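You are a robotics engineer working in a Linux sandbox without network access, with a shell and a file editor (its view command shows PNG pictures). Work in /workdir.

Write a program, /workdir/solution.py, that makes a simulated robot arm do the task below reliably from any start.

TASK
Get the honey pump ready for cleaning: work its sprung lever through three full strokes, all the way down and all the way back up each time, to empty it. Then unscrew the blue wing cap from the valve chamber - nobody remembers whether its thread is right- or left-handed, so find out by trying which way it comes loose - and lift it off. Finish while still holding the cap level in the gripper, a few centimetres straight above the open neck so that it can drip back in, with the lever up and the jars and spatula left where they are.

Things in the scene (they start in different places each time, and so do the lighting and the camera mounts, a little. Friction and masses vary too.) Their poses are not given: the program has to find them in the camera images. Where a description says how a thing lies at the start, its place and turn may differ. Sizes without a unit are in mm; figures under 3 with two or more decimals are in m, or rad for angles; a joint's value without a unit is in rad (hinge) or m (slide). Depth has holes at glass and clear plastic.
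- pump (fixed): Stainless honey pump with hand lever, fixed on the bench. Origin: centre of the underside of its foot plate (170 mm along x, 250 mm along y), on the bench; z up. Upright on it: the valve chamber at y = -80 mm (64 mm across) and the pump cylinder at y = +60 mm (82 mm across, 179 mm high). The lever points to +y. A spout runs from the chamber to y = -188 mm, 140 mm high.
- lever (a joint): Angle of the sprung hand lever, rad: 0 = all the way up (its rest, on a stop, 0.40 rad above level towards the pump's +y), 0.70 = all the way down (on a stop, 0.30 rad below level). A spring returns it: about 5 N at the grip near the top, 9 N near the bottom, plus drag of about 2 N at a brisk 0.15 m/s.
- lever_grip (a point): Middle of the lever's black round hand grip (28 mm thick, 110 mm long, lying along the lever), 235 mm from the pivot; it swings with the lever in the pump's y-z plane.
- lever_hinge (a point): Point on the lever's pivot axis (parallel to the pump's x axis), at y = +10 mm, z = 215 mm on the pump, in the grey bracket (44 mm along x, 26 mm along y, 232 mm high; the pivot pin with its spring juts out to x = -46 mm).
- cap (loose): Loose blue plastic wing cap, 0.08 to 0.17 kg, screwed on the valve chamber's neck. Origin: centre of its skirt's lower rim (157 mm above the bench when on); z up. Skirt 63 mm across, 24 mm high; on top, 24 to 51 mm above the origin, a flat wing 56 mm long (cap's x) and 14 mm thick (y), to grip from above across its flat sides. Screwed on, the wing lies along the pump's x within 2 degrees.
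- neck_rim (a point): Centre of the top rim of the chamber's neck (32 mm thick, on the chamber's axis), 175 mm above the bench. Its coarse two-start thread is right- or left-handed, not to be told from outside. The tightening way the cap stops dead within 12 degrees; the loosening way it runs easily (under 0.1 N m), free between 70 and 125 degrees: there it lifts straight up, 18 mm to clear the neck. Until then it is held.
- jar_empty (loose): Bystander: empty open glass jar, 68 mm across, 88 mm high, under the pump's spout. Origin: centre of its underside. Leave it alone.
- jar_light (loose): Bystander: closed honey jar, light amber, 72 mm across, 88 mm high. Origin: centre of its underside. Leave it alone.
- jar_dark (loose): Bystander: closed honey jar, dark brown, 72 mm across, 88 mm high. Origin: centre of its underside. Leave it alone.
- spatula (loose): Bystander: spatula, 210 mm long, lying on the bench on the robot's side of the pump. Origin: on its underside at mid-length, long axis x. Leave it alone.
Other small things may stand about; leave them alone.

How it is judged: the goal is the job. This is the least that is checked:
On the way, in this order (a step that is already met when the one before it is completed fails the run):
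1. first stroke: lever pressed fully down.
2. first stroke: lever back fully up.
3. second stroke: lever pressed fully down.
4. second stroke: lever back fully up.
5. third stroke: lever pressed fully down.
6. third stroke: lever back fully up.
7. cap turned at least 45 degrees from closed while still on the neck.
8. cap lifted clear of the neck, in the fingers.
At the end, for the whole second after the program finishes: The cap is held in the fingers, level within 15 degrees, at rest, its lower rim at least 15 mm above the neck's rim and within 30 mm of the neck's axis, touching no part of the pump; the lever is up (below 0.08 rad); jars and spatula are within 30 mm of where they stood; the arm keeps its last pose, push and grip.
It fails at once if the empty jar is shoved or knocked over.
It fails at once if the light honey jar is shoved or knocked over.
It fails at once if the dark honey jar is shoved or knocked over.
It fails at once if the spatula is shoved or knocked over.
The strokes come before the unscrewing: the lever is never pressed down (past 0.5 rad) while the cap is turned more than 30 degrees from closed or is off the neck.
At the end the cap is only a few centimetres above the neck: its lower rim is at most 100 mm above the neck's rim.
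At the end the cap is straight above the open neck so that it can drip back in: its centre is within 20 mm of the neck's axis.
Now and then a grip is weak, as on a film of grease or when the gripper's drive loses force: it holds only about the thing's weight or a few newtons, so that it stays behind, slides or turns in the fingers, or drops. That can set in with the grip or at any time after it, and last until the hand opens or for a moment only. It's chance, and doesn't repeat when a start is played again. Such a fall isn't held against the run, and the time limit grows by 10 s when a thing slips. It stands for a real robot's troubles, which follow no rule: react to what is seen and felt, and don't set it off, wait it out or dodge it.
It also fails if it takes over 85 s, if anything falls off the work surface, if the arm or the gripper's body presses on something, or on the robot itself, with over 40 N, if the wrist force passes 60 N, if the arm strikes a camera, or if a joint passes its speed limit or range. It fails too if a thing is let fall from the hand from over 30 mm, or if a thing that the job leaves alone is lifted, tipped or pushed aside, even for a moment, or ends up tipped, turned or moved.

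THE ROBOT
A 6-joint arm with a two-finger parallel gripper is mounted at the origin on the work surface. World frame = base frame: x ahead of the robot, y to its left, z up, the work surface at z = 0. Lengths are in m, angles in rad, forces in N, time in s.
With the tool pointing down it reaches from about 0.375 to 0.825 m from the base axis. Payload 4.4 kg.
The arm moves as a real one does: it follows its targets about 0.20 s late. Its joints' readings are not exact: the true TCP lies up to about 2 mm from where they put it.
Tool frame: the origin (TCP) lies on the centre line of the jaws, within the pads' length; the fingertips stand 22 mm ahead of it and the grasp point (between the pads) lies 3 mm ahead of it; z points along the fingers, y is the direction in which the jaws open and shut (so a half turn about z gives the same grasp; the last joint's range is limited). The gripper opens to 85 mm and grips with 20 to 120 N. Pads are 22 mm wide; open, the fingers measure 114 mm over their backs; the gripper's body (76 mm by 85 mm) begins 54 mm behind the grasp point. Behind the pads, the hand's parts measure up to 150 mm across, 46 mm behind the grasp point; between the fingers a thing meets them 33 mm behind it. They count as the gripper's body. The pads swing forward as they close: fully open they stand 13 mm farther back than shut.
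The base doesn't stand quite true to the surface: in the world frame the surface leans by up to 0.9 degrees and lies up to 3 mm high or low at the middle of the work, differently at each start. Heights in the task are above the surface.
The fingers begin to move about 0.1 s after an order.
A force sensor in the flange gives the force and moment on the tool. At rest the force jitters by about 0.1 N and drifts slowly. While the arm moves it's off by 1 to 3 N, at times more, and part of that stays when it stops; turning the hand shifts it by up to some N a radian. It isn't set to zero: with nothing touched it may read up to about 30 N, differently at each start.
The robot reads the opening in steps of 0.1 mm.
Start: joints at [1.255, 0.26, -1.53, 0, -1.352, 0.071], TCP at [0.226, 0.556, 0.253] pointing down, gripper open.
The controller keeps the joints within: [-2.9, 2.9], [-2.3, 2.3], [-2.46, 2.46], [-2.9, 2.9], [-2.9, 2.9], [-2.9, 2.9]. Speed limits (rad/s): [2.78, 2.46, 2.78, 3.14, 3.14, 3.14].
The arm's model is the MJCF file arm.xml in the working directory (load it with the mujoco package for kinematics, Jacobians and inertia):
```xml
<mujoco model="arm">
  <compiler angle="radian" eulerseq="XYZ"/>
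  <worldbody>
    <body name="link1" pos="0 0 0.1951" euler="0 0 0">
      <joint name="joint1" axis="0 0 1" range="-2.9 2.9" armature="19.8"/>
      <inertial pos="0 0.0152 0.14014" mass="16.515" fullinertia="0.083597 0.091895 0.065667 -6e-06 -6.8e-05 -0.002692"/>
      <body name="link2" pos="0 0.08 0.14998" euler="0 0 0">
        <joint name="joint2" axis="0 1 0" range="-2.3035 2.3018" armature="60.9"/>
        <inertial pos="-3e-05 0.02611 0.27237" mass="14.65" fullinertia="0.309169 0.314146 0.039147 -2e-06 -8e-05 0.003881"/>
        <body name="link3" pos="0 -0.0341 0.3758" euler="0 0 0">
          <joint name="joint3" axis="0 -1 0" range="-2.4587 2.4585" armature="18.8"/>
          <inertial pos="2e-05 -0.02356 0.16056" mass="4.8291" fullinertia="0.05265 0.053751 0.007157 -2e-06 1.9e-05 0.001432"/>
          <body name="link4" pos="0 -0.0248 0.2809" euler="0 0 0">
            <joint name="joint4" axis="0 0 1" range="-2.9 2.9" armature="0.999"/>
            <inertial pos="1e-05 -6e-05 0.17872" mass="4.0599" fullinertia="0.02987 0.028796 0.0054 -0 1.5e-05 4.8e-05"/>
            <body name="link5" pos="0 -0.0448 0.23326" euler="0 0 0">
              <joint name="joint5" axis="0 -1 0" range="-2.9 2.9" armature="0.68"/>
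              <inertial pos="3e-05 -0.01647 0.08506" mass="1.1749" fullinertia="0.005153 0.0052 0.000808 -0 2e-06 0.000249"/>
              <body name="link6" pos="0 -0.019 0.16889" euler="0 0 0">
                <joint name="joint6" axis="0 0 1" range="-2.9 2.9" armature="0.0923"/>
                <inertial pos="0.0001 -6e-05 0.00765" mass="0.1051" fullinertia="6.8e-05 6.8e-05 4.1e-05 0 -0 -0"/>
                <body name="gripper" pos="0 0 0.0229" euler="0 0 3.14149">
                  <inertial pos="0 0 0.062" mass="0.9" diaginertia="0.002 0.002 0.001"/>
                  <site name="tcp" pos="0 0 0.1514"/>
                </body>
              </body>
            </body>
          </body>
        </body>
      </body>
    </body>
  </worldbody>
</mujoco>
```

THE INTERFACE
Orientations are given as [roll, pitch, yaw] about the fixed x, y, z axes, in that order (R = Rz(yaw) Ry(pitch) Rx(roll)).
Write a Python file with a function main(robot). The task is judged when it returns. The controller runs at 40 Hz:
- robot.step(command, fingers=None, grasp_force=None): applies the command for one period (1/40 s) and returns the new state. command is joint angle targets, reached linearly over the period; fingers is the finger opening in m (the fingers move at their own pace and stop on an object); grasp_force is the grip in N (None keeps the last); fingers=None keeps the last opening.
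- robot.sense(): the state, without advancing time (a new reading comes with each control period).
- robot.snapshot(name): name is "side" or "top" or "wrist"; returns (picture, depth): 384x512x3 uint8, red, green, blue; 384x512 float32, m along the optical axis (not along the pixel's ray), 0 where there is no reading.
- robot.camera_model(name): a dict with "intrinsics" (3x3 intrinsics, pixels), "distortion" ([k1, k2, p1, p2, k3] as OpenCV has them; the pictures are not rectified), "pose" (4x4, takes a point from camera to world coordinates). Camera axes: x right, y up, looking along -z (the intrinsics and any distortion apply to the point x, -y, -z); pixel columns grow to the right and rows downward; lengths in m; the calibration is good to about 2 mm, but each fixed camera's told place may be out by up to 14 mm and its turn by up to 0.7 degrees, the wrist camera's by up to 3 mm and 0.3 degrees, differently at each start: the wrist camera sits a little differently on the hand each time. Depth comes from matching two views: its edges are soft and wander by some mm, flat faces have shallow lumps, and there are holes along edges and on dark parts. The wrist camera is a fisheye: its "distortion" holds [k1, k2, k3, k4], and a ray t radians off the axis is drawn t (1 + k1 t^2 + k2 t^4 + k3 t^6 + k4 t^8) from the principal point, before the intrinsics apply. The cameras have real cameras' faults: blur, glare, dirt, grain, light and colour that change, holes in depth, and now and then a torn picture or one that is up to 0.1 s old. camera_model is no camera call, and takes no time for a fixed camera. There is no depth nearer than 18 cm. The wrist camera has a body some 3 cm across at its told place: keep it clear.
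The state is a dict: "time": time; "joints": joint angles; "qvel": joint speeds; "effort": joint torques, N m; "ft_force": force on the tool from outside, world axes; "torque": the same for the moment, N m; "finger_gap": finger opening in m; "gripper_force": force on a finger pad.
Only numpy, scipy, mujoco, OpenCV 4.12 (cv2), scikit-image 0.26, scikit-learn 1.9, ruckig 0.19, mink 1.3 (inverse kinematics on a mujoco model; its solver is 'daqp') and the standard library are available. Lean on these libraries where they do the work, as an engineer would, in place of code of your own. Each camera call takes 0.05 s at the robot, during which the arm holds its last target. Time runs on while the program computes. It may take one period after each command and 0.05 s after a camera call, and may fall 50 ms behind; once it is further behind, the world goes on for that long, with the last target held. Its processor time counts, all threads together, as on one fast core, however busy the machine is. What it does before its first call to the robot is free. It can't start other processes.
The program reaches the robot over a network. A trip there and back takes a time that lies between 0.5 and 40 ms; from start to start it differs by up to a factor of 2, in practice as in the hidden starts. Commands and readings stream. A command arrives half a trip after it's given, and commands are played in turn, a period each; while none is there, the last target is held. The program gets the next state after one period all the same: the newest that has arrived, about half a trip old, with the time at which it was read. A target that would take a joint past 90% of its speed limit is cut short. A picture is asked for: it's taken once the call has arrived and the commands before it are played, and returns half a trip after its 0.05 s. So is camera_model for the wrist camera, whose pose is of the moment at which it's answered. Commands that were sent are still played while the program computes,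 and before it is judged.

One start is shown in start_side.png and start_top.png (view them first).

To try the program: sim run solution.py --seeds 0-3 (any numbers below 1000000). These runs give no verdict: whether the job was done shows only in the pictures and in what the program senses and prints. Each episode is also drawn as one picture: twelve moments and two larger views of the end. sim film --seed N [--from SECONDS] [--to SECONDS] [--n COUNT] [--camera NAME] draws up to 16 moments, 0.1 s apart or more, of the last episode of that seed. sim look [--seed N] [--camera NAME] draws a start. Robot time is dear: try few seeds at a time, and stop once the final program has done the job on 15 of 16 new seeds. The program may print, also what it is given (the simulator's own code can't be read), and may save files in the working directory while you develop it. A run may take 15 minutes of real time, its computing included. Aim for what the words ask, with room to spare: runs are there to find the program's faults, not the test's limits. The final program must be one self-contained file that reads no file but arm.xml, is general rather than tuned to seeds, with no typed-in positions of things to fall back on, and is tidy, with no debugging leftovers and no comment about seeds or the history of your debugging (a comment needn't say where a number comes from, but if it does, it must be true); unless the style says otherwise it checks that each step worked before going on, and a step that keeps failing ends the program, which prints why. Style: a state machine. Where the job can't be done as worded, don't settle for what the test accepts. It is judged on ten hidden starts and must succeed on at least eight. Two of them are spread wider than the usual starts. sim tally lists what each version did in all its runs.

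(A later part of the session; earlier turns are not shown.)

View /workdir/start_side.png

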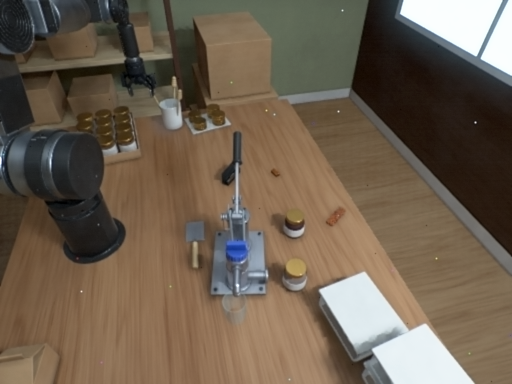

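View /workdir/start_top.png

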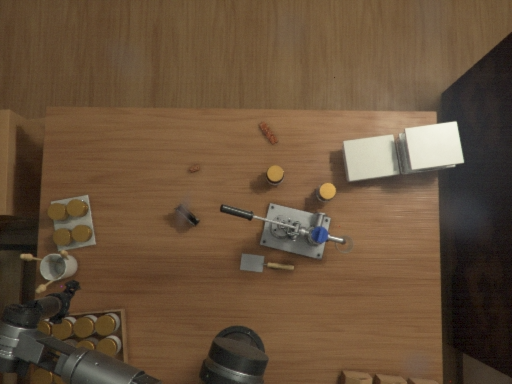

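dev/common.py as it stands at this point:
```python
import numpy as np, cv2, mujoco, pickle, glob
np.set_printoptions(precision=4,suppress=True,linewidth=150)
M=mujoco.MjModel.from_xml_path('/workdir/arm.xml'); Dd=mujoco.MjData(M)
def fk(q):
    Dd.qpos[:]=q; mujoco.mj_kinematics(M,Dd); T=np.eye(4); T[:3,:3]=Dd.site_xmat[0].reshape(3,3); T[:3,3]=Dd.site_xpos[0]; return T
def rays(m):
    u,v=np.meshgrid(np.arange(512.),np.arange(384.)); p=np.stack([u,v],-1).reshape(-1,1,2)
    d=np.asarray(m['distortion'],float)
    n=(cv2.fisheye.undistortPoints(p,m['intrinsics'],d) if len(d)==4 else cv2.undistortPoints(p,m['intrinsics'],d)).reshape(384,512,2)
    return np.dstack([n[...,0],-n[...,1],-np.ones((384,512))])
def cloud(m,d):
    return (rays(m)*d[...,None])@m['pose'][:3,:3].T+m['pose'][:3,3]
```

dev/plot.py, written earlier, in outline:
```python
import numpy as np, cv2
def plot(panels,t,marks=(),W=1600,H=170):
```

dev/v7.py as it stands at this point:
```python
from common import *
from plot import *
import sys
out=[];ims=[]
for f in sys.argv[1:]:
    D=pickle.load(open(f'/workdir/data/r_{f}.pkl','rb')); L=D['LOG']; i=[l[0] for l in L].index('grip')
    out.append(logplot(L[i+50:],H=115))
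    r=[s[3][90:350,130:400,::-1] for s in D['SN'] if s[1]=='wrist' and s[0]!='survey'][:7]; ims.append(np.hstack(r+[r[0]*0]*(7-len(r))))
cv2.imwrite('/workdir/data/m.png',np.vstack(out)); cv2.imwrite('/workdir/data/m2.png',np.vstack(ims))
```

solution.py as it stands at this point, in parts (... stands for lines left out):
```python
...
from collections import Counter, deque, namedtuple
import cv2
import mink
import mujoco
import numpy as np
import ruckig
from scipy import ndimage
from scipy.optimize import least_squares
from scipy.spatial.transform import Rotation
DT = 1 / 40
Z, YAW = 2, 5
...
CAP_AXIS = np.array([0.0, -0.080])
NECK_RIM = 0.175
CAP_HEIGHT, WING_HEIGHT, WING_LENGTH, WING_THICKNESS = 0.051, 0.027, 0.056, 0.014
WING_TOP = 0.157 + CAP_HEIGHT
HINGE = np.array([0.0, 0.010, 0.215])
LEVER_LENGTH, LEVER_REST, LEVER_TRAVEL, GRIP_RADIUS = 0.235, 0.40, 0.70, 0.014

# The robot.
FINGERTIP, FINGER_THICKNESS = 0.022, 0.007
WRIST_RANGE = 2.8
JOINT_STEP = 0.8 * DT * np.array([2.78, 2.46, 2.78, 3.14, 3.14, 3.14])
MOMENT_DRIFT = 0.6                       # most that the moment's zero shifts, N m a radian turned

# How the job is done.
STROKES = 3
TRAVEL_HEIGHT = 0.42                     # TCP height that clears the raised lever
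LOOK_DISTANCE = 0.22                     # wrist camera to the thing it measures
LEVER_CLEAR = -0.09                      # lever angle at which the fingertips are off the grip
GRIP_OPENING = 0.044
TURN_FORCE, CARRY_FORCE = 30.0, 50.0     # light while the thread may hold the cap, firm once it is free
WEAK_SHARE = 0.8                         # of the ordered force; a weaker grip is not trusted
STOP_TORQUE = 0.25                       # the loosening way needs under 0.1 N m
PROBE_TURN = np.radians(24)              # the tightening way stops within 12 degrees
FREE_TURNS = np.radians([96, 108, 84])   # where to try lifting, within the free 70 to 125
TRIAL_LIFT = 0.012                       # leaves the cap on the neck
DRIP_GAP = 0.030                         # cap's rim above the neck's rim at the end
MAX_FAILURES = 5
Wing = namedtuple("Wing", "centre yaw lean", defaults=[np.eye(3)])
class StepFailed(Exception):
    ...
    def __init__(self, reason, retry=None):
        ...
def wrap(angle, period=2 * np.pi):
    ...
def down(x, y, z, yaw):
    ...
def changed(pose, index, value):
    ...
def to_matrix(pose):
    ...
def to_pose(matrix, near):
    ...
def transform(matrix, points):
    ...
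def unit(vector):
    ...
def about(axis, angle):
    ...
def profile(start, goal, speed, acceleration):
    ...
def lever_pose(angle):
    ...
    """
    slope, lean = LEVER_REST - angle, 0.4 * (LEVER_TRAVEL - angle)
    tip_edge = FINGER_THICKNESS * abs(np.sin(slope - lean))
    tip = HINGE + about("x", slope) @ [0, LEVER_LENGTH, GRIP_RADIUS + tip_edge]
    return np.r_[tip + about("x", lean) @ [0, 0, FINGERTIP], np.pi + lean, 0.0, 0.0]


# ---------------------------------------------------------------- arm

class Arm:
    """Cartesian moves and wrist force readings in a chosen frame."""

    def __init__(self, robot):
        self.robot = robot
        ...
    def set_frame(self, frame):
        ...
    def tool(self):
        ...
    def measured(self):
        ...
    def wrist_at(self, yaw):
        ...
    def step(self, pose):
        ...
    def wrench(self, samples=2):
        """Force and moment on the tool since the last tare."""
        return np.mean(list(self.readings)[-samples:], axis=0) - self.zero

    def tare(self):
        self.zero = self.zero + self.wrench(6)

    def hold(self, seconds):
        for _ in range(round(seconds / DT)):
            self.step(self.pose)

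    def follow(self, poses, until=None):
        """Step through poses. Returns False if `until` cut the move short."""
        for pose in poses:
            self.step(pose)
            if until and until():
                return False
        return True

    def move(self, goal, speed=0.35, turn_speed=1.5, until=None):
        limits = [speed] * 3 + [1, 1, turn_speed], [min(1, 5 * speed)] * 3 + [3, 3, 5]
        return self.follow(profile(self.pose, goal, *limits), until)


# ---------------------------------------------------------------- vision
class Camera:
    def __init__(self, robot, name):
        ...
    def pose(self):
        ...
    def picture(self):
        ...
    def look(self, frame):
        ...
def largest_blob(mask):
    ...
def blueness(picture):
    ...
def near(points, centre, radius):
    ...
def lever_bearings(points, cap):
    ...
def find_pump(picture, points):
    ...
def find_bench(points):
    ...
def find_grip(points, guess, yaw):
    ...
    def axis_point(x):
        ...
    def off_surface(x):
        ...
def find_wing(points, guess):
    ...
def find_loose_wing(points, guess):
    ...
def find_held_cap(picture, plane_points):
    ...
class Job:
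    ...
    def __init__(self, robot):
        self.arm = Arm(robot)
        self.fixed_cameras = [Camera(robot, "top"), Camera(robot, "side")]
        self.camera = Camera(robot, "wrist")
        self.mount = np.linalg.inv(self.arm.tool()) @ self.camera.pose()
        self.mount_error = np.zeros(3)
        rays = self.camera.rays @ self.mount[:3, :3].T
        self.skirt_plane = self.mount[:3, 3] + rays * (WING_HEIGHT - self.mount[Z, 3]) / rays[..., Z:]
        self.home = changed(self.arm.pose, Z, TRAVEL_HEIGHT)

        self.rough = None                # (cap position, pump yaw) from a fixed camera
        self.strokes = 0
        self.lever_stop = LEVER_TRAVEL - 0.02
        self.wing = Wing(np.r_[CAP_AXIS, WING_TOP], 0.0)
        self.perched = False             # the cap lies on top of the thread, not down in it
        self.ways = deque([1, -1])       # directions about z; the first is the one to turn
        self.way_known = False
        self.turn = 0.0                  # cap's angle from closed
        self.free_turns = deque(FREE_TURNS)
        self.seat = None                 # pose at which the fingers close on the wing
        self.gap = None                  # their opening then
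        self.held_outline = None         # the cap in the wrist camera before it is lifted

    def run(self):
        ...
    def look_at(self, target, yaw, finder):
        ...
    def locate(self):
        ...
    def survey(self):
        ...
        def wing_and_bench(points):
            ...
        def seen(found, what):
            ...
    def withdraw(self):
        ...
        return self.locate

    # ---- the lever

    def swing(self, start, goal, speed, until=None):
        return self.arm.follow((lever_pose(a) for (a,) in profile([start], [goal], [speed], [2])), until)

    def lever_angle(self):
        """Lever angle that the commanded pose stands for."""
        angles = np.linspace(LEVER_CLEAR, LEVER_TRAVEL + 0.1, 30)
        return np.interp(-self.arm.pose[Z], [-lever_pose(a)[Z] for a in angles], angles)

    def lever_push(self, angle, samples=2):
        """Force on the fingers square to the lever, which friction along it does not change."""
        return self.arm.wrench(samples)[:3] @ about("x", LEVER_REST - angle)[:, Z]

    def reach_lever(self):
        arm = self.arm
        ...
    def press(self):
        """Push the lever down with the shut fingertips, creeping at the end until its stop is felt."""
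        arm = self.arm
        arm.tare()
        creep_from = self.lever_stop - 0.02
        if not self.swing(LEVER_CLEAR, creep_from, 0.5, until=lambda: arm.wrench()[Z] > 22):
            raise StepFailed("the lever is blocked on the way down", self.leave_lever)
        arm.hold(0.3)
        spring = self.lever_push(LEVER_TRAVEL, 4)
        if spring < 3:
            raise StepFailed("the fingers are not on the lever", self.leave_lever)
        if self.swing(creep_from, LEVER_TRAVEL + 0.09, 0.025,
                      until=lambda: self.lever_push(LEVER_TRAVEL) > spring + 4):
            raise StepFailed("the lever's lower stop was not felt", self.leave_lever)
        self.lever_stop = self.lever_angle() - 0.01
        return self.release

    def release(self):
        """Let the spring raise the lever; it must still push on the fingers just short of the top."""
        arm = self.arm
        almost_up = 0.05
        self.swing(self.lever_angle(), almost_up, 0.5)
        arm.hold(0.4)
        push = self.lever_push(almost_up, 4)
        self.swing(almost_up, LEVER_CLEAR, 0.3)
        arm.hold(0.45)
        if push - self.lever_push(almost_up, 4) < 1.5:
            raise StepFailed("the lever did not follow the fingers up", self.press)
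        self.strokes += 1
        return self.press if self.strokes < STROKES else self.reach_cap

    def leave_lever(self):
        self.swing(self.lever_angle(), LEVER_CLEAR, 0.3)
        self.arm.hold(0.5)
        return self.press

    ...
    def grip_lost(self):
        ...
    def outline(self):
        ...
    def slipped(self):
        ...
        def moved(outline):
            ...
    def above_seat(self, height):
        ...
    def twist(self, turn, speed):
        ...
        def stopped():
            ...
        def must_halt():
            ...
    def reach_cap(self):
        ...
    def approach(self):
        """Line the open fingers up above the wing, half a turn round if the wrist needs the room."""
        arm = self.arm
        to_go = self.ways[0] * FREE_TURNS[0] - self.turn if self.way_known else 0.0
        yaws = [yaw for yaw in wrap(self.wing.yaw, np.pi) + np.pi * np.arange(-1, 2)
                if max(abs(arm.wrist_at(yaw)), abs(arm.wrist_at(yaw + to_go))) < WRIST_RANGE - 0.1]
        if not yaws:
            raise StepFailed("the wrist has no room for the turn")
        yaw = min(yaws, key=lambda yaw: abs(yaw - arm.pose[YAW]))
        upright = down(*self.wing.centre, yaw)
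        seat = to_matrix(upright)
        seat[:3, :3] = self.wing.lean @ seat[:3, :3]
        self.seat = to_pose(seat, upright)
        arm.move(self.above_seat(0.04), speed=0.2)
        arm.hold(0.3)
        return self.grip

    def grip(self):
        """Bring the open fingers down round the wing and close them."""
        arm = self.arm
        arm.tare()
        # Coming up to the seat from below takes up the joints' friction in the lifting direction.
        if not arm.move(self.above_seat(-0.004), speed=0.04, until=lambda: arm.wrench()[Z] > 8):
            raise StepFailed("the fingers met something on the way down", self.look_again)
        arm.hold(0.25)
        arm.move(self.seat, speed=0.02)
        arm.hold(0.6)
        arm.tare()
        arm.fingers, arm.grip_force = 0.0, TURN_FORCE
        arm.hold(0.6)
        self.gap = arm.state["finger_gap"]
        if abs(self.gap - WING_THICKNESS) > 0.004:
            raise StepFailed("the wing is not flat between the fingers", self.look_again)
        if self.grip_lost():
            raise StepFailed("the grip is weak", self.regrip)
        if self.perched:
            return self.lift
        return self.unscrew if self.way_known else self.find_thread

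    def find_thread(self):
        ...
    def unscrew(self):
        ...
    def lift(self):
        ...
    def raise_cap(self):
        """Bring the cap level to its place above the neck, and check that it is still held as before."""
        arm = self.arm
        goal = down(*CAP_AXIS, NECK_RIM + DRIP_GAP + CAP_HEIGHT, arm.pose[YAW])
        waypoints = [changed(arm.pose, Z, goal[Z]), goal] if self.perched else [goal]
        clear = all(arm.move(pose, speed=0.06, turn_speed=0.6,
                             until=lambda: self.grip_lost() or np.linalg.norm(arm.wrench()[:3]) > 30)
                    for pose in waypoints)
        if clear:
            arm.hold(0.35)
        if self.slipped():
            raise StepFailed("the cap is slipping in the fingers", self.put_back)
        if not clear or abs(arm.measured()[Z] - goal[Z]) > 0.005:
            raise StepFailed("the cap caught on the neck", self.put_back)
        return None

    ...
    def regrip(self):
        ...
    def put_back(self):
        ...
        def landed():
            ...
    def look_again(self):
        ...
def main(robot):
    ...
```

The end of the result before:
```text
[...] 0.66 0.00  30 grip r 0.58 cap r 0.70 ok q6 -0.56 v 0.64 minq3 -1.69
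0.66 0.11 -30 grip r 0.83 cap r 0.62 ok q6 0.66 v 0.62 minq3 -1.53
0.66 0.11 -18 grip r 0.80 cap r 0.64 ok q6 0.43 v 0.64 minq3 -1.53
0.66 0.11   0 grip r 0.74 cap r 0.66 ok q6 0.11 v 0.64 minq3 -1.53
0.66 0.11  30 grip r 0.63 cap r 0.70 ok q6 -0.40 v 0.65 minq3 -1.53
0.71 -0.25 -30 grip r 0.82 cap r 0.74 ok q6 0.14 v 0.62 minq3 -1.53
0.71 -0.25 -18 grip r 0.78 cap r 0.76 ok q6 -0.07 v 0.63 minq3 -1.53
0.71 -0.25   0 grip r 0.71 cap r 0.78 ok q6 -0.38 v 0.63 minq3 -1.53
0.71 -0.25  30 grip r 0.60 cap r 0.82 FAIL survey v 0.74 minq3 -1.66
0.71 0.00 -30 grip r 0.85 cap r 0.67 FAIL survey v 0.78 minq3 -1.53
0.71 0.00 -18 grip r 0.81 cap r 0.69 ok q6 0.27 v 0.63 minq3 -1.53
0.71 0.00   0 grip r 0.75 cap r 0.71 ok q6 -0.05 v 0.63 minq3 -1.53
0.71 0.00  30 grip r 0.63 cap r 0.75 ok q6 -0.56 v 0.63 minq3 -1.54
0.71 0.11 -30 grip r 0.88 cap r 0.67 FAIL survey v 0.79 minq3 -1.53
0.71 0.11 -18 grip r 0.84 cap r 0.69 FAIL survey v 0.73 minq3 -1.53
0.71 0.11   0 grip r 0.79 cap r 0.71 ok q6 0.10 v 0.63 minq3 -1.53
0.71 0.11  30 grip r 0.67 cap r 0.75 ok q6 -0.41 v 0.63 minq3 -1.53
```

```bash
cd /workdir; sim run solution.py --seeds 100-107 | grep -v drawn
```

```text
seed 100: ran (53.25 s, 0.05 s of it while the program computed)
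  peaks (forces smoothed over 0.04 s; joint_speed as a share of its limit): {'wrist_N': 20.46, 'joint_speed': 0.71}
  printed:
    40.8 s, find_thread: the grip weakened while turning; trying again
    Done at 51.9 s: 3 strokes, right-handed thread, cap held above the neck
seed 101: ran (59.38 s, 0.05 s of it while the program computed)
  peaks (forces smoothed over 0.04 s; joint_speed as a share of its limit): {'wrist_N': 19.21, 'joint_speed': 0.66}
  printed:
    45.8 s, unscrew: the cap jammed; trying again
    Done at 58.0 s: 3 strokes, left-handed thread, cap held above the neck
seed 102: stopped at 39.49 s: the force at the wrist passed 60 N (39.49 s, 0.06 s of it while the program computed)
  peaks (forces smoothed over 0.04 s; joint_speed as a share of its limit): {'wrist_N': 60.42, 'joint_speed': 0.65}
seed 103: ran (54.38 s, 0.06 s of it while the program computed)
  peaks (forces smoothed over 0.04 s; joint_speed as a share of its limit): {'wrist_N': 21.46, 'joint_speed': 0.64}
  printed:
    43.7 s, find_thread: the grip weakened while turning; trying again
    Done at 53.0 s: 3 strokes, right-handed thread, cap held above the neck
seed 104: ran (49.6 s, 0.05 s of it while the program computed)
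  peaks (forces smoothed over 0.04 s; joint_speed as a share of its limit): {'wrist_N': 36.49, 'joint_speed': 0.66}
  printed:
    Done at 48.2 s: 3 strokes, right-handed thread, cap held above the neck
seed 105: ran (51.69 s, 0.05 s of it while the program computed)
  peaks (forces smoothed over 0.04 s; joint_speed as a share of its limit): {'wrist_N': 19.28, 'joint_speed': 0.67}
  printed:
    Done at 50.3 s: 3 strokes, left-handed thread, cap held above the neck
seed 106: ran (50.93 s, 0.06 s of it while the program computed)
  peaks (forces smoothed over 0.04 s; joint_speed as a share of its limit): {'wrist_N': 21.45, 'joint_speed': 0.67}
  printed:
    Done at 49.6 s: 3 strokes, right-handed thread, cap held above the neck
seed 107: ran (53.26 s, 0.05 s of it while the program computed)
  peaks (forces smoothed over 0.04 s; joint_speed as a share of its limit): {'wrist_N': 21.14, 'joint_speed': 0.62}
  printed:
    Done at 51.9 s: 3 strokes, left-handed thread, cap held above the neck
8 run
```

```bash
cd /workdir; rm data/r_*; sim film --seed 102 --from 38.0 --to 39.5 --n 8 --camera wrist; cat solution.py dev/tail.py > dev/logged.py; sim run dev/logged.py --seeds 101,102,104 | grep -v drawn; ls data pics/part*
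```

```text
picture: /workdir/pics/part_2_102.png
seed 101: ran (59.48 s, 0.15 s of it while the program computed)
  peaks (forces smoothed over 0.04 s; joint_speed as a share of its limit): {'wrist_N': 19.19, 'joint_speed': 0.66}
  printed:
    45.8 s, unscrew: the cap jammed; trying again
    Done at 58.0 s: 3 strokes, left-handed thread, cap held above the neck
    log 0.578_-0.010 yaw 3 mount [-0.0011  0.0004 -0.0001] stop 0.705
    {'press': 14, 'release': 19, 'reach_cap': 2, 'approach': 4, 'grip': 21, 'find_thread': 15, 'unscrew': 11, 'look_again': 11, 'lift': 10, 'raise_cap': 3} lever lateral 5.3
    [('lift', [-48.2, 32.3]), ('lift', [-48.2, 32.3]), ('raise_cap', [-48.2, 32.3])]
seed 102: stopped at 39.48 s: the force at the wrist passed 60 N (39.48 s, 0.05 s of it while the program computed)
  peaks (forces smoothed over 0.04 s; joint_speed as a share of its limit): {'wrist_N': 60.48, 'joint_speed': 0.65}
  printed:
    log 0.586_-0.122 yaw -7 mount [ 0.0017  0.0009 -0.0001] stop 0.688
    {'press': 15, 'release': 22, 'reach_cap': 2, 'approach': 2, 'grip': 58} lever lateral 5.3
    []
seed 104: ran (49.68 s, 0.12 s of it while the program computed)
  peaks (forces smoothed over 0.04 s; joint_speed as a share of its limit): {'wrist_N': 36.48, 'joint_speed': 0.66}
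  printed:
    Done at 48.2 s: 3 strokes, right-handed thread, cap held above the neck
    log 0.575_0.041 yaw -13 mount [-0.0009  0.0011 -0.0002] stop 0.697
    {'press': 29, 'release': 38, 'reach_cap': 2, 'approach': 2, 'grip': 18, 'find_thread': 10, 'unscrew': 10, 'lift': 9, 'raise_cap': 3} lever lateral 3.8
    [('lift', [-46.7, 32.7]), ('lift', [-46.6, 32.7]), ('raise_cap', [-46.6, 32.7])]
3 run
pics/part_0_3.png
pics/part_1_14.png
pics/part_2_102.png

data:
d0_20070368.pkl
d0_20070422.pkl
d0_20070486.pkl
d0_20072007.pkl
d0_20075348.pkl
d0_20075656.pkl
d1_0.440.pkl
d1_0.517.pkl
d1_0.531.pkl
d2_0.000.pkl
m.png
m2.png
m3.png
r_0.575_0.041.pkl
r_0.578_-0.010.pkl
r_0.586_-0.122.pkl
```

```bash
cd /workdir; cat > dev/v14.py <<'E'
import sys; sys.path.insert(0,'/workdir')
from common import *
from plot import *
import solution as S
ld=lambda f:pickle.load(open(f'/workdir/data/r_{f}.pkl','rb'))
A=ld('0.586_-0.122'); B=ld('0.578_-0.010'); C=ld('0.575_0.041')
out=[logplot([l for l in A['LOG'] if l[1]>37.5],H=95),logplot([l for l in B['LOG'] if 39<l[1]<47.5],H=95)]
L=[l for l in C['LOG'] if l[0] in('press','release')]; t=np.array([l[1] for l in L])
out.append(plot([('z',[[l[2][2],l[3][2]] for l in L]),('F',[l[4][:3] for l in L]),('gf',[l[6] for l in L])],t,H=130))
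cv2.imwrite('/workdir/data/m.png',np.vstack(out))
for l in A['LOG'][-75::3]: print(l[1],l[2][2].round(4),l[3][:3],l[4][:3].round(1),round(l[5],4),round(l[6],1))
for D in (A,B,C):
    for s in [s for s in D['SN'] if s[0]=='survey']:
        P=S.transform(np.linalg.inv(D['frame']),cloud(s[2],np.where(s[4]>0,s[4],np.nan))); w=S.find_wing(P,np.r_[0,-.08,.208]); b=S.find_bench(P)
        k=S.near(P,S.CAP_AXIS,.028)&(abs(P[...,2]-.181)<.008)
        print(w and w.centre,np.median(P[k,2]),b)
E
python dev/v14.py
```

View /workdir/data/m.png

View /workdir/pics/part_2_102.png

```text
37.6083 0.2054 [ 0.     -0.0802  0.2126] [-0.5 -0.4  0.5] 0.044 0.0
37.6833 0.2043 [-0.0001 -0.0802  0.2097] [-0.4 -0.3  0.3] 0.044 0.0
37.7583 0.204 [-0.0003 -0.0802  0.2071] [ 0.2 -0.5 -0.1] 0.044 0.0
37.8333 0.204 [-0.0004 -0.0802  0.2052] [-0.1 -0.4 -0.9] 0.044 0.0
37.9083 0.204 [-0.0004 -0.0802  0.2042] [0.1 0.2 0. ] 0.044 0.0
37.9833 0.204 [-0.0003 -0.0802  0.2041] [-2.1  0.5  7.5] 0.044 3.7
38.0583 0.204 [-0.0002 -0.0802  0.2041] [-1.9 -0.1  7.6] 0.044 3.7
38.1333 0.204 [-0.0001 -0.0803  0.2041] [-1.7  0.1  7.7] 0.044 3.7
38.2083 0.2043 [-0.     -0.0803  0.2041] [-1.7 -0.   7.7] 0.044 3.7
38.2833 0.2051 [-0.     -0.0803  0.2041] [-1.8 -0.1  7.4] 0.044 3.7
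38.3583 0.206 [-0.     -0.0803  0.2041] [-1.7 -0.   7.6] 0.044 3.7
38.4333 0.207 [-0.     -0.0803  0.2041] [-2.  -0.2  7.6] 0.044 3.7
38.5083 0.2077 [-0.     -0.0803  0.2041] [-1.7 -0.2  7.7] 0.044 3.7
38.5833 0.208 [-0.     -0.0803  0.2041] [-1.8 -0.1  7.3] 0.044 3.7
38.6583 0.208 [-0.     -0.0803  0.2041] [-1.8 -0.1  7.5] 0.044 3.7
38.7333 0.208 [-0.     -0.0803  0.2041] [-2.  -0.   7.5] 0.044 3.7
38.8083 0.208 [-0.     -0.0803  0.2041] [-1.8 -0.2  7.6] 0.044 3.7
38.8833 0.208 [-0.     -0.0803  0.2041] [-1.7 -0.1  7.4] 0.044 3.7
38.9583 0.208 [-0.     -0.0803  0.2041] [-1.7 -0.2  7.6] 0.044 3.7
39.0333 0.208 [-0.     -0.0803  0.2041] [-1.8 -0.1  7.5] 0.044 3.7
39.1083 0.208 [-0.     -0.0803  0.2041] [-1.9 -0.2  7.5] 0.044 3.7
39.1833 0.208 [-0.     -0.0803  0.2041] [-1.9 -0.1  7.3] 0.044 3.7
39.2583 0.208 [-0.     -0.0803  0.2041] [-1.9 -0.1  7.5] 0.044 3.7
39.3333 0.208 [-0.     -0.0803  0.2041] [ 0.  -0.2  0.2] 0.044 3.7
39.4083 0.208 [ 0.0002 -0.0805  0.2045] [ 3.5 -0.  41.7] 0.0397 25.2
None 0.18217238279984574 (array([-0.0007,  0.0025,  1.    ]), array([-0.0425,  0.2631, -0.0006]))
[-0.0009 -0.0783  0.2079] 0.18118281503064776 (array([-0.0017,  0.0005,  1.    ]), array([-0.007 , -0.1078, -0.0008]))
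[ 0.0009 -0.0817  0.2081] 0.18146492832025413 (array([ 0.0017, -0.0005,  1.    ]), array([-0.0272, -0.0444, -0.0004]))
[-0.0009 -0.0807  0.208 ] 0.18210064761675385 (array([0.    , 0.0009, 1.    ]), array([-0.0681,  0.2281,  0.0007]))
[-0.0004 -0.0811  0.2079] 0.18124567655265883 (array([0.0002, 0.0019, 1.    ]), array([-0.0167, -0.126 ,  0.0001]))
[ 0.0003 -0.0789  0.2081] 0.18149058658791578 (array([-0.0002, -0.0019,  1.    ]), array([-0.0326, -0.0497,  0.0003]))
None 0.1832308202431959 (array([-0.002,  0.002,  1.   ]), array([-0.0812,  0.2299,  0.0012]))
[-0.001  -0.0809  0.2078] 0.18123244211164694 (array([-0.0015, -0.0004,  1.    ]), array([-0.0161, -0.1286,  0.    ]))
[ 0.0011 -0.079   0.2082] 0.18159795501032583 (array([0.0015, 0.0004, 1.    ]), array([-0.0514, -0.0539,  0.0006]))
```

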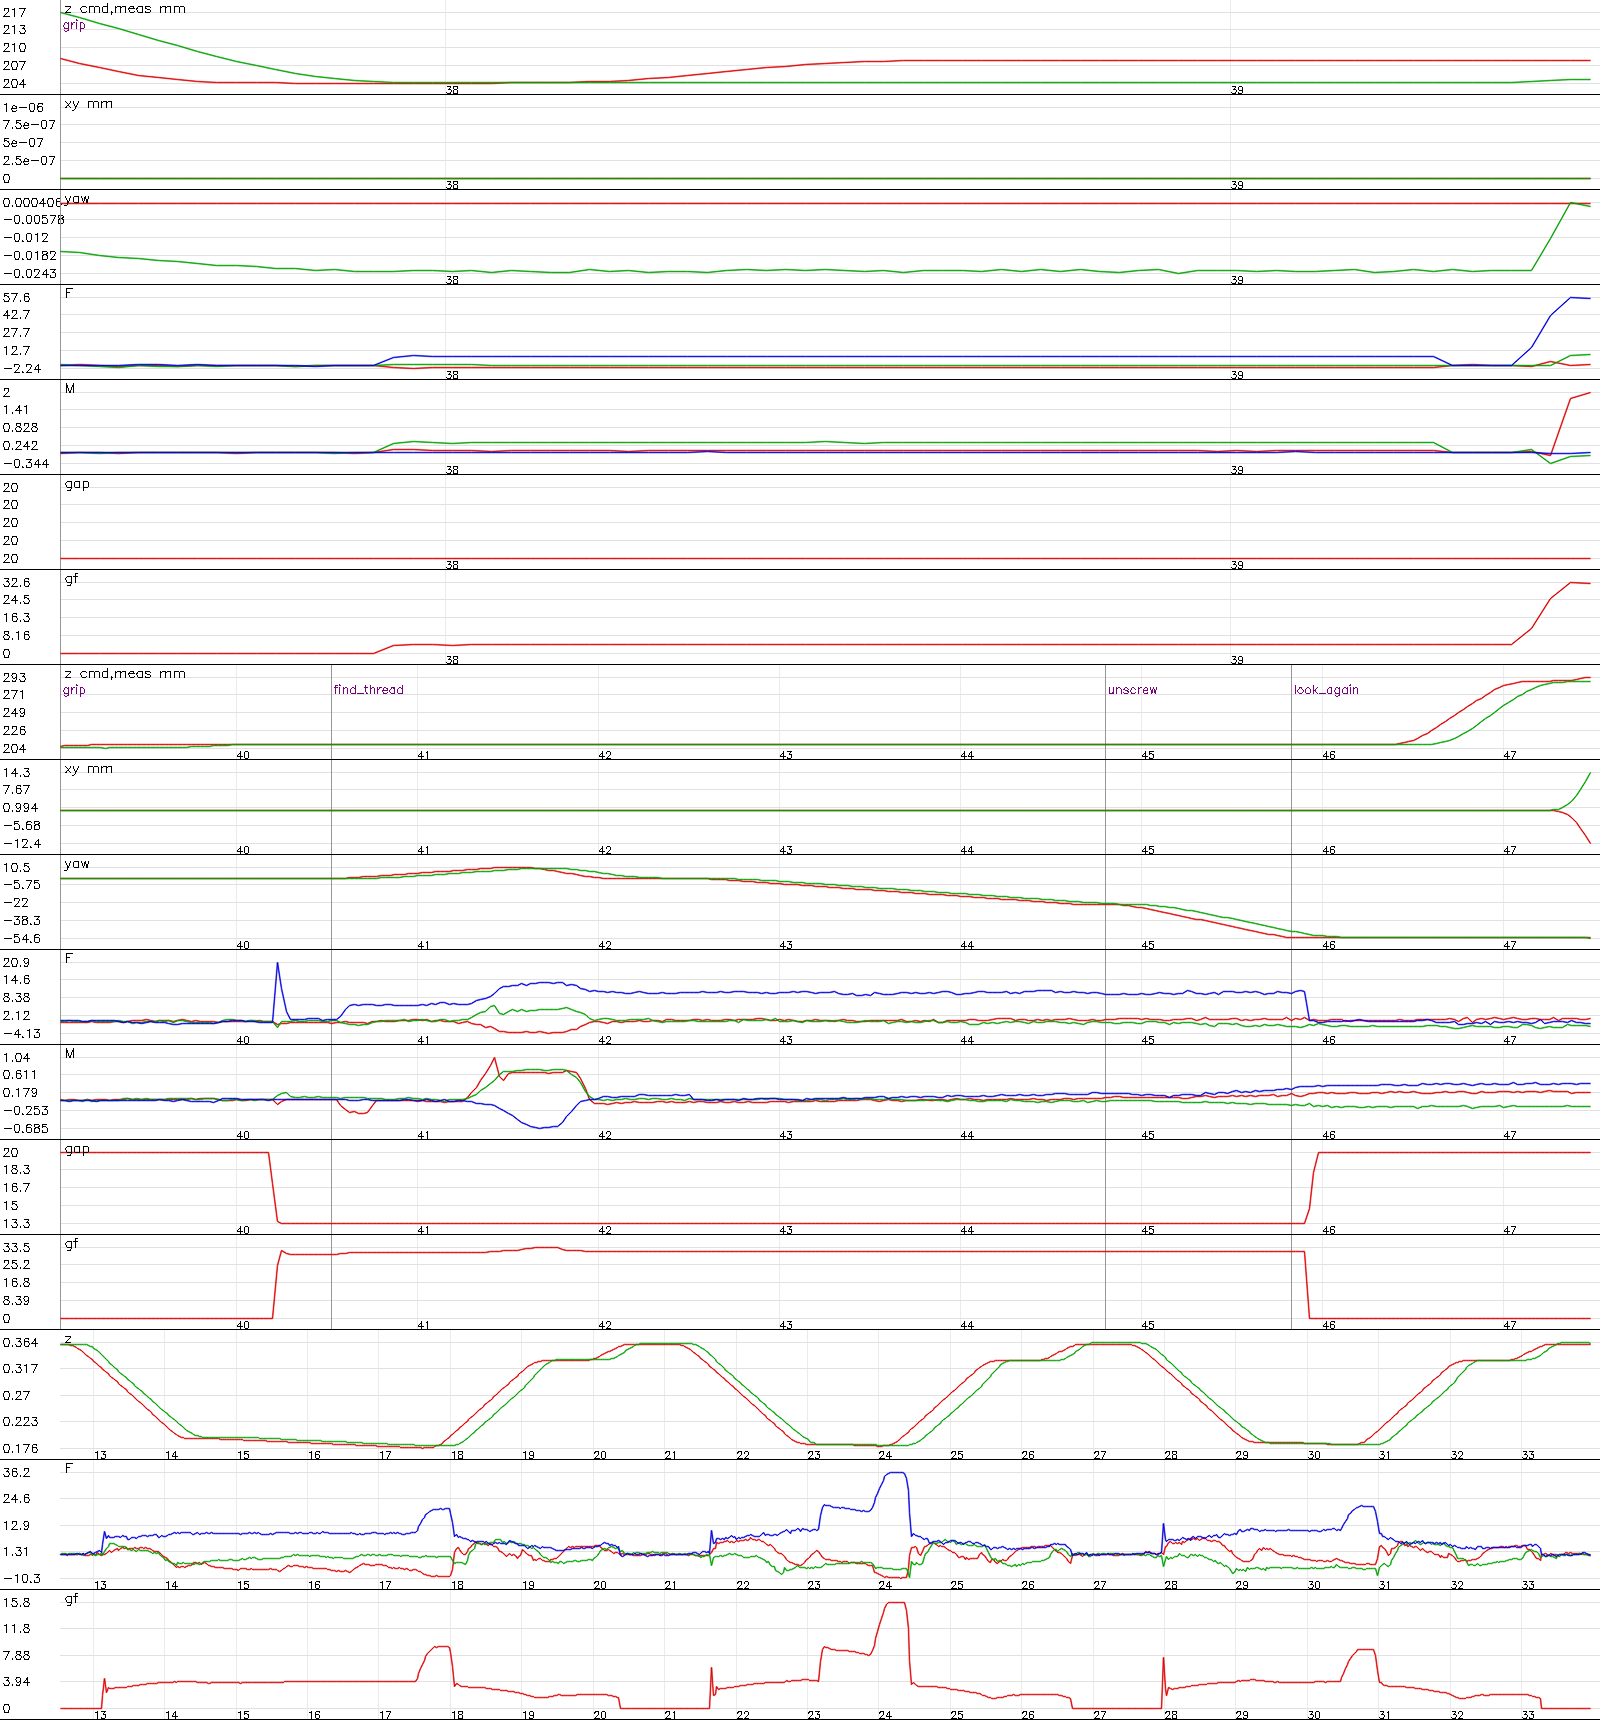

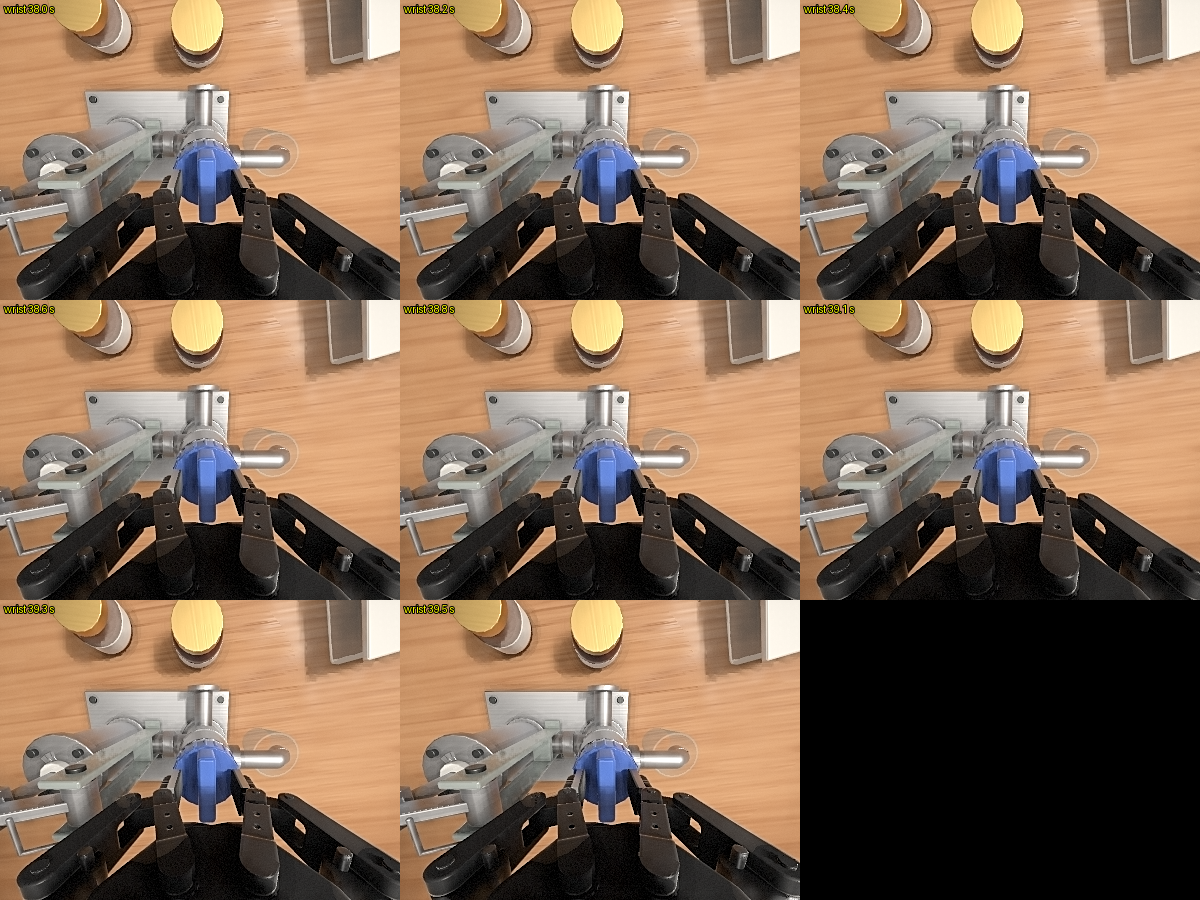

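```bash
cd /workdir; python - <<'E'
import pickle,numpy as np,glob
np.set_printoptions(precision=2,suppress=True,linewidth=160)
for f in glob.glob('data/r_*'):
    L=pickle.load(open(f,'rb'))['LOG']; S=[l for l in L if l[0]=='survey']; y=np.array([l[3][5] for l in S]); m=np.array([l[4][5] for l in S]); i=y[100:].argmax()+100
    g=np.arange(-1.5,1.51,.25); v=np.interp(g,y[i:][::-1],m[i:][::-1]); print(f,v,'max slope',abs(np.diff(v)).max()/.25)
    T=[l for l in L if l[0]=='find_thread'][:60]
    if T: print('  probe',np.array([[np.degrees(l[3][5]),l[4][5]] for l in T[20::3]]).T)
s=open('solution.py').read()
def rep(a,b):
    global s
    assert s.count(a)==1,(s.count(a),a); s=s.replace(a,b)
def between(a,b,new):
    global s
    i=s.index(a); j=s.index(b,i); s=s[:i]+new+s[j:]
rep("MOMENT_DRIFT = 0.6                       # most that the moment's zero shifts, N m a radian turned",
    "MOMENT_DRIFT = 1.8                       # N m a radian turned; slower change is the sensor's, not a stop")
rep("GRIP_OPENING = 0.044\n","GRIP_OPENING = 0.044\nSEAT_MARGIN = 0.003                      # TCP above the wing's top: keeps the fingertips off the skirt\n")
rep('''    def lever_angle(self):
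        """Lever angle that the commanded pose stands for."""
        angles = np.linspace(LEVER_CLEAR, LEVER_TRAVEL + 0.1, 30)
        return np.interp(-self.arm.pose[Z], [-lever_pose(a)[Z] for a in angles], angles)

''','')
rep('''# ---------------------------------------------------------------- arm''','''def lever_angle(pose):
    """The inverse of lever_pose, by height."""
    angles = np.linspace(LEVER_CLEAR, LEVER_TRAVEL + 0.1, 30)
    return np.interp(-pose[Z], [-lever_pose(angle)[Z] for angle in angles], angles)


# ---------------------------------------------------------------- arm''')
rep("self.lever_stop = self.lever_angle() - 0.01","self.lever_stop = lever_angle(arm.measured())")
rep("self.swing(self.lever_angle(), almost_up","self.swing(lever_angle(arm.pose), almost_up")
rep("self.swing(self.lever_angle(), LEVER_CLEAR","self.swing(lever_angle(self.arm.pose), LEVER_CLEAR")
rep("self.lever_stop = LEVER_TRAVEL - 0.02","self.lever_stop = LEVER_TRAVEL - 0.015")
rep("creep_from = self.lever_stop - 0.02","creep_from = self.lever_stop - 0.03")
rep("self.lever_push(LEVER_TRAVEL) > spring + 4)","self.lever_push(LEVER_TRAVEL) > min(spring + 4, 18))")
rep('''        self.seat = None                 # pose at which the fingers close on the wing
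''','''        self.seat_margin = SEAT_MARGIN
        self.seat = None                 # pose at which the fingers close on the wing
''')
rep("upright = down(*self.wing.centre, yaw)","upright = down(*self.wing.centre + self.wing.lean[:, Z] * self.seat_margin, yaw)")
between('''        arm.tare()
        # Coming up to the seat''','''        arm.fingers, arm.grip_force = 0.0''','''
        def touching():
            return arm.state["gripper_force"] > 1 or arm.wrench()[Z] > 5

        def arrived():
            return arm.measured()[Z] > self.seat[Z] - 0.0005

        # Coming up to the seat from below takes up the joints' friction in the lifting direction.
        arm.tare()
        dip = self.above_seat(-0.004)
        if not (arm.move(dip, speed=0.04, until=touching) and arm.hold(0.35, until=touching)):
            self.seat_margin += 0.002
            raise StepFailed("the fingers met something on the way down", self.look_again)
        arm.move(self.seat, speed=0.02)
        if arm.hold(2.0, until=arrived):
            raise StepFailed("the hand did not settle round the wing", self.look_again)
        arm.hold(0.2)
        arm.tare()
''')
rep('''    def hold(self, seconds):
        for _ in range(round(seconds / DT)):
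            self.step(self.pose)

''','')
rep('''    def move(self, goal,''','''    def hold(self, seconds, until=None):
        return self.follow([self.pose] * round(seconds / DT), until)

    def move(self, goal,''')
rep("NECK_RIM + DRIP_GAP + CAP_HEIGHT, arm.pose[YAW])","NECK_RIM + DRIP_GAP + CAP_HEIGHT + self.seat_margin, arm.pose[YAW])")
rep("        self.skirt_plane = self.mount[:3, 3] + rays * (WING_HEIGHT - self.mount[Z, 3]) / rays[..., Z:]",
    "        skirt_distance = WING_HEIGHT + SEAT_MARGIN - self.mount[Z, 3]\n        self.skirt_plane = self.mount[:3, 3] + rays * skirt_distance / rays[..., Z:]")
open('solution.py','w').write(s)
E
sed -n '/def grip(self)/,/def find_thread/p' solution.py
```

```text
data/r_0.578_-0.010.pkl [ 0.95  0.78  0.5   0.24 -0.07 -0.32 -0.57 -0.76 -0.93 -1.02 -1.04 -0.98 -0.84] max slope 1.2204586340848942
  probe [[ 2.58  3.41  4.25  5.1   5.95  6.8   7.63  8.45  9.16  9.5   9.48  8.58  7.17  5.4 ]
 [-0.01 -0.05 -0.04 -0.02 -0.08 -0.11 -0.26 -0.48 -0.64 -0.67 -0.65 -0.27 -0.01  0.03]]
data/r_0.575_0.041.pkl [ 0.12  0.15  0.18  0.18  0.2   0.18  0.16  0.12  0.09  0.04  0.   -0.01 -0.04] max slope 0.17792654867261729
  probe [[ 2.78  3.61  4.45  5.3   6.16  7.01  7.87  8.73  9.59 10.45 11.31 12.17 13.03 13.89]
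 [ 0.01 -0.01 -0.01  0.   -0.01  0.   -0.01  0.   -0.01  0.    0.01  0.01  0.01 -0.01]]
data/r_0.586_-0.122.pkl [ 0.04  0.02  0.01 -0.02 -0.04 -0.05 -0.05 -0.07 -0.08 -0.08 -0.07 -0.06 -0.04] max slope 0.12440421931560872
    def grip(self):
        """Bring the open fingers down round the wing and close them."""
        arm = self.arm

        def touching():
            return arm.state["gripper_force"] > 1 or arm.wrench()[Z] > 5

        def arrived():
            return arm.measured()[Z] > self.seat[Z] - 0.0005

        # Coming up to the seat from below takes up the joints' friction in the lifting direction.
        arm.tare()
        dip = self.above_seat(-0.004)
        if not (arm.move(dip, speed=0.04, until=touching) and arm.hold(0.35, until=touching)):
            self.seat_margin += 0.002
            raise StepFailed("the fingers met something on the way down", self.look_again)
        arm.move(self.seat, speed=0.02)
        if arm.hold(2.0, until=arrived):
            raise StepFailed("the hand did not settle round the wing", self.look_again)
        arm.hold(0.2)
        arm.tare()
        arm.fingers, arm.grip_force = 0.0, TURN_FORCE
        arm.hold(0.6)
        self.gap = arm.state["finger_gap"]
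        if abs(self.gap - WING_THICKNESS) > 0.004:
            raise StepFailed("the wing is not flat between the fingers", self.look_again)
        if self.grip_lost():
            raise StepFailed("the grip is weak", self.regrip)
        if self.perched:
            return self.lift
        return self.unscrew if self.way_known else self.find_thread

    def find_thread(self):
```

```bash
cd /workdir; python - <<'E'
s=open('solution.py').read()
def rep(a,b):
    global s
    assert s.count(a)==1,(s.count(a),a); s=s.replace(a,b)
rep("MOMENT_DRIFT = 1.8 ","MOMENT_DRIFT = 2.5 ")
rep('''        arm = self.arm
        goal = down(*CAP_AXIS, NECK''','''        arm = self.arm
        arm.tare()
        goal = down(*CAP_AXIS, NECK''')
open('solution.py','w').write(s)
E
rm data/r_*; cat solution.py dev/tail.py > dev/logged.py; sim run dev/logged.py --seeds 101,102,104 | grep -v drawn; python dev/v7.py 0.586_-0.122 0.578_-0.010
```

View /workdir/data/m.png

```text
seed 101: ran (52.97 s, 0.12 s of it while the program computed)
  peaks (forces smoothed over 0.04 s; joint_speed as a share of its limit): {'wrist_N': 18.64, 'joint_speed': 0.66}
  printed:
    Done at 51.5 s: 3 strokes, left-handed thread, cap held above the neck
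    log 0.578_-0.010 yaw 3 mount [-0.0011  0.0004 -0.0001] stop 0.708
    {'press': 14, 'release': 19, 'reach_cap': 3, 'approach': 2, 'grip': 18, 'find_thread': 6, 'unscrew': 4, 'lift': 6, 'raise_cap': 2} lever lateral 5.3
    [('lift', [-46.9, 33.0]), ('lift', [-46.9, 33.0]), ('raise_cap', [-46.9, 33.0])]
seed 102: ran (52.34 s, 0.11 s of it while the program computed)
  peaks (forces smoothed over 0.04 s; joint_speed as a share of its limit): {'wrist_N': 20.89, 'joint_speed': 0.65}
  printed:
    Done at 50.9 s: 3 strokes, left-handed thread, cap held above the neck
    log 0.586_-0.122 yaw -7 mount [ 0.0017  0.0009 -0.0001] stop 0.688
    {'press': 15, 'release': 22, 'reach_cap': 2, 'approach': 2, 'grip': 21, 'find_thread': 13, 'unscrew': 2, 'lift': 2, 'raise_cap': 1} lever lateral 5.3
    [('lift', [-44.7, 35.3]), ('lift', [-44.7, 35.3]), ('raise_cap', [-44.7, 34.9])]
seed 104: ran (50.98 s, 0.11 s of it while the program computed)
  peaks (forces smoothed over 0.04 s; joint_speed as a share of its limit): {'wrist_N': 21.79, 'joint_speed': 0.66}
  printed:
    Done at 49.6 s: 3 strokes, right-handed thread, cap held above the neck
    log 0.575_0.041 yaw -13 mount [-0.0009  0.0011 -0.0002] stop 0.705
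    {'press': 17, 'release': 22, 'reach_cap': 3, 'approach': 2, 'grip': 14, 'find_thread': 10, 'unscrew': 10, 'lift': 9, 'raise_cap': 1} lever lateral 3.8
    [('lift', [-46.8, 32.5]), ('lift', [-46.1, 33.0]), ('raise_cap', [-46.1, 32.5])]
3 run
```

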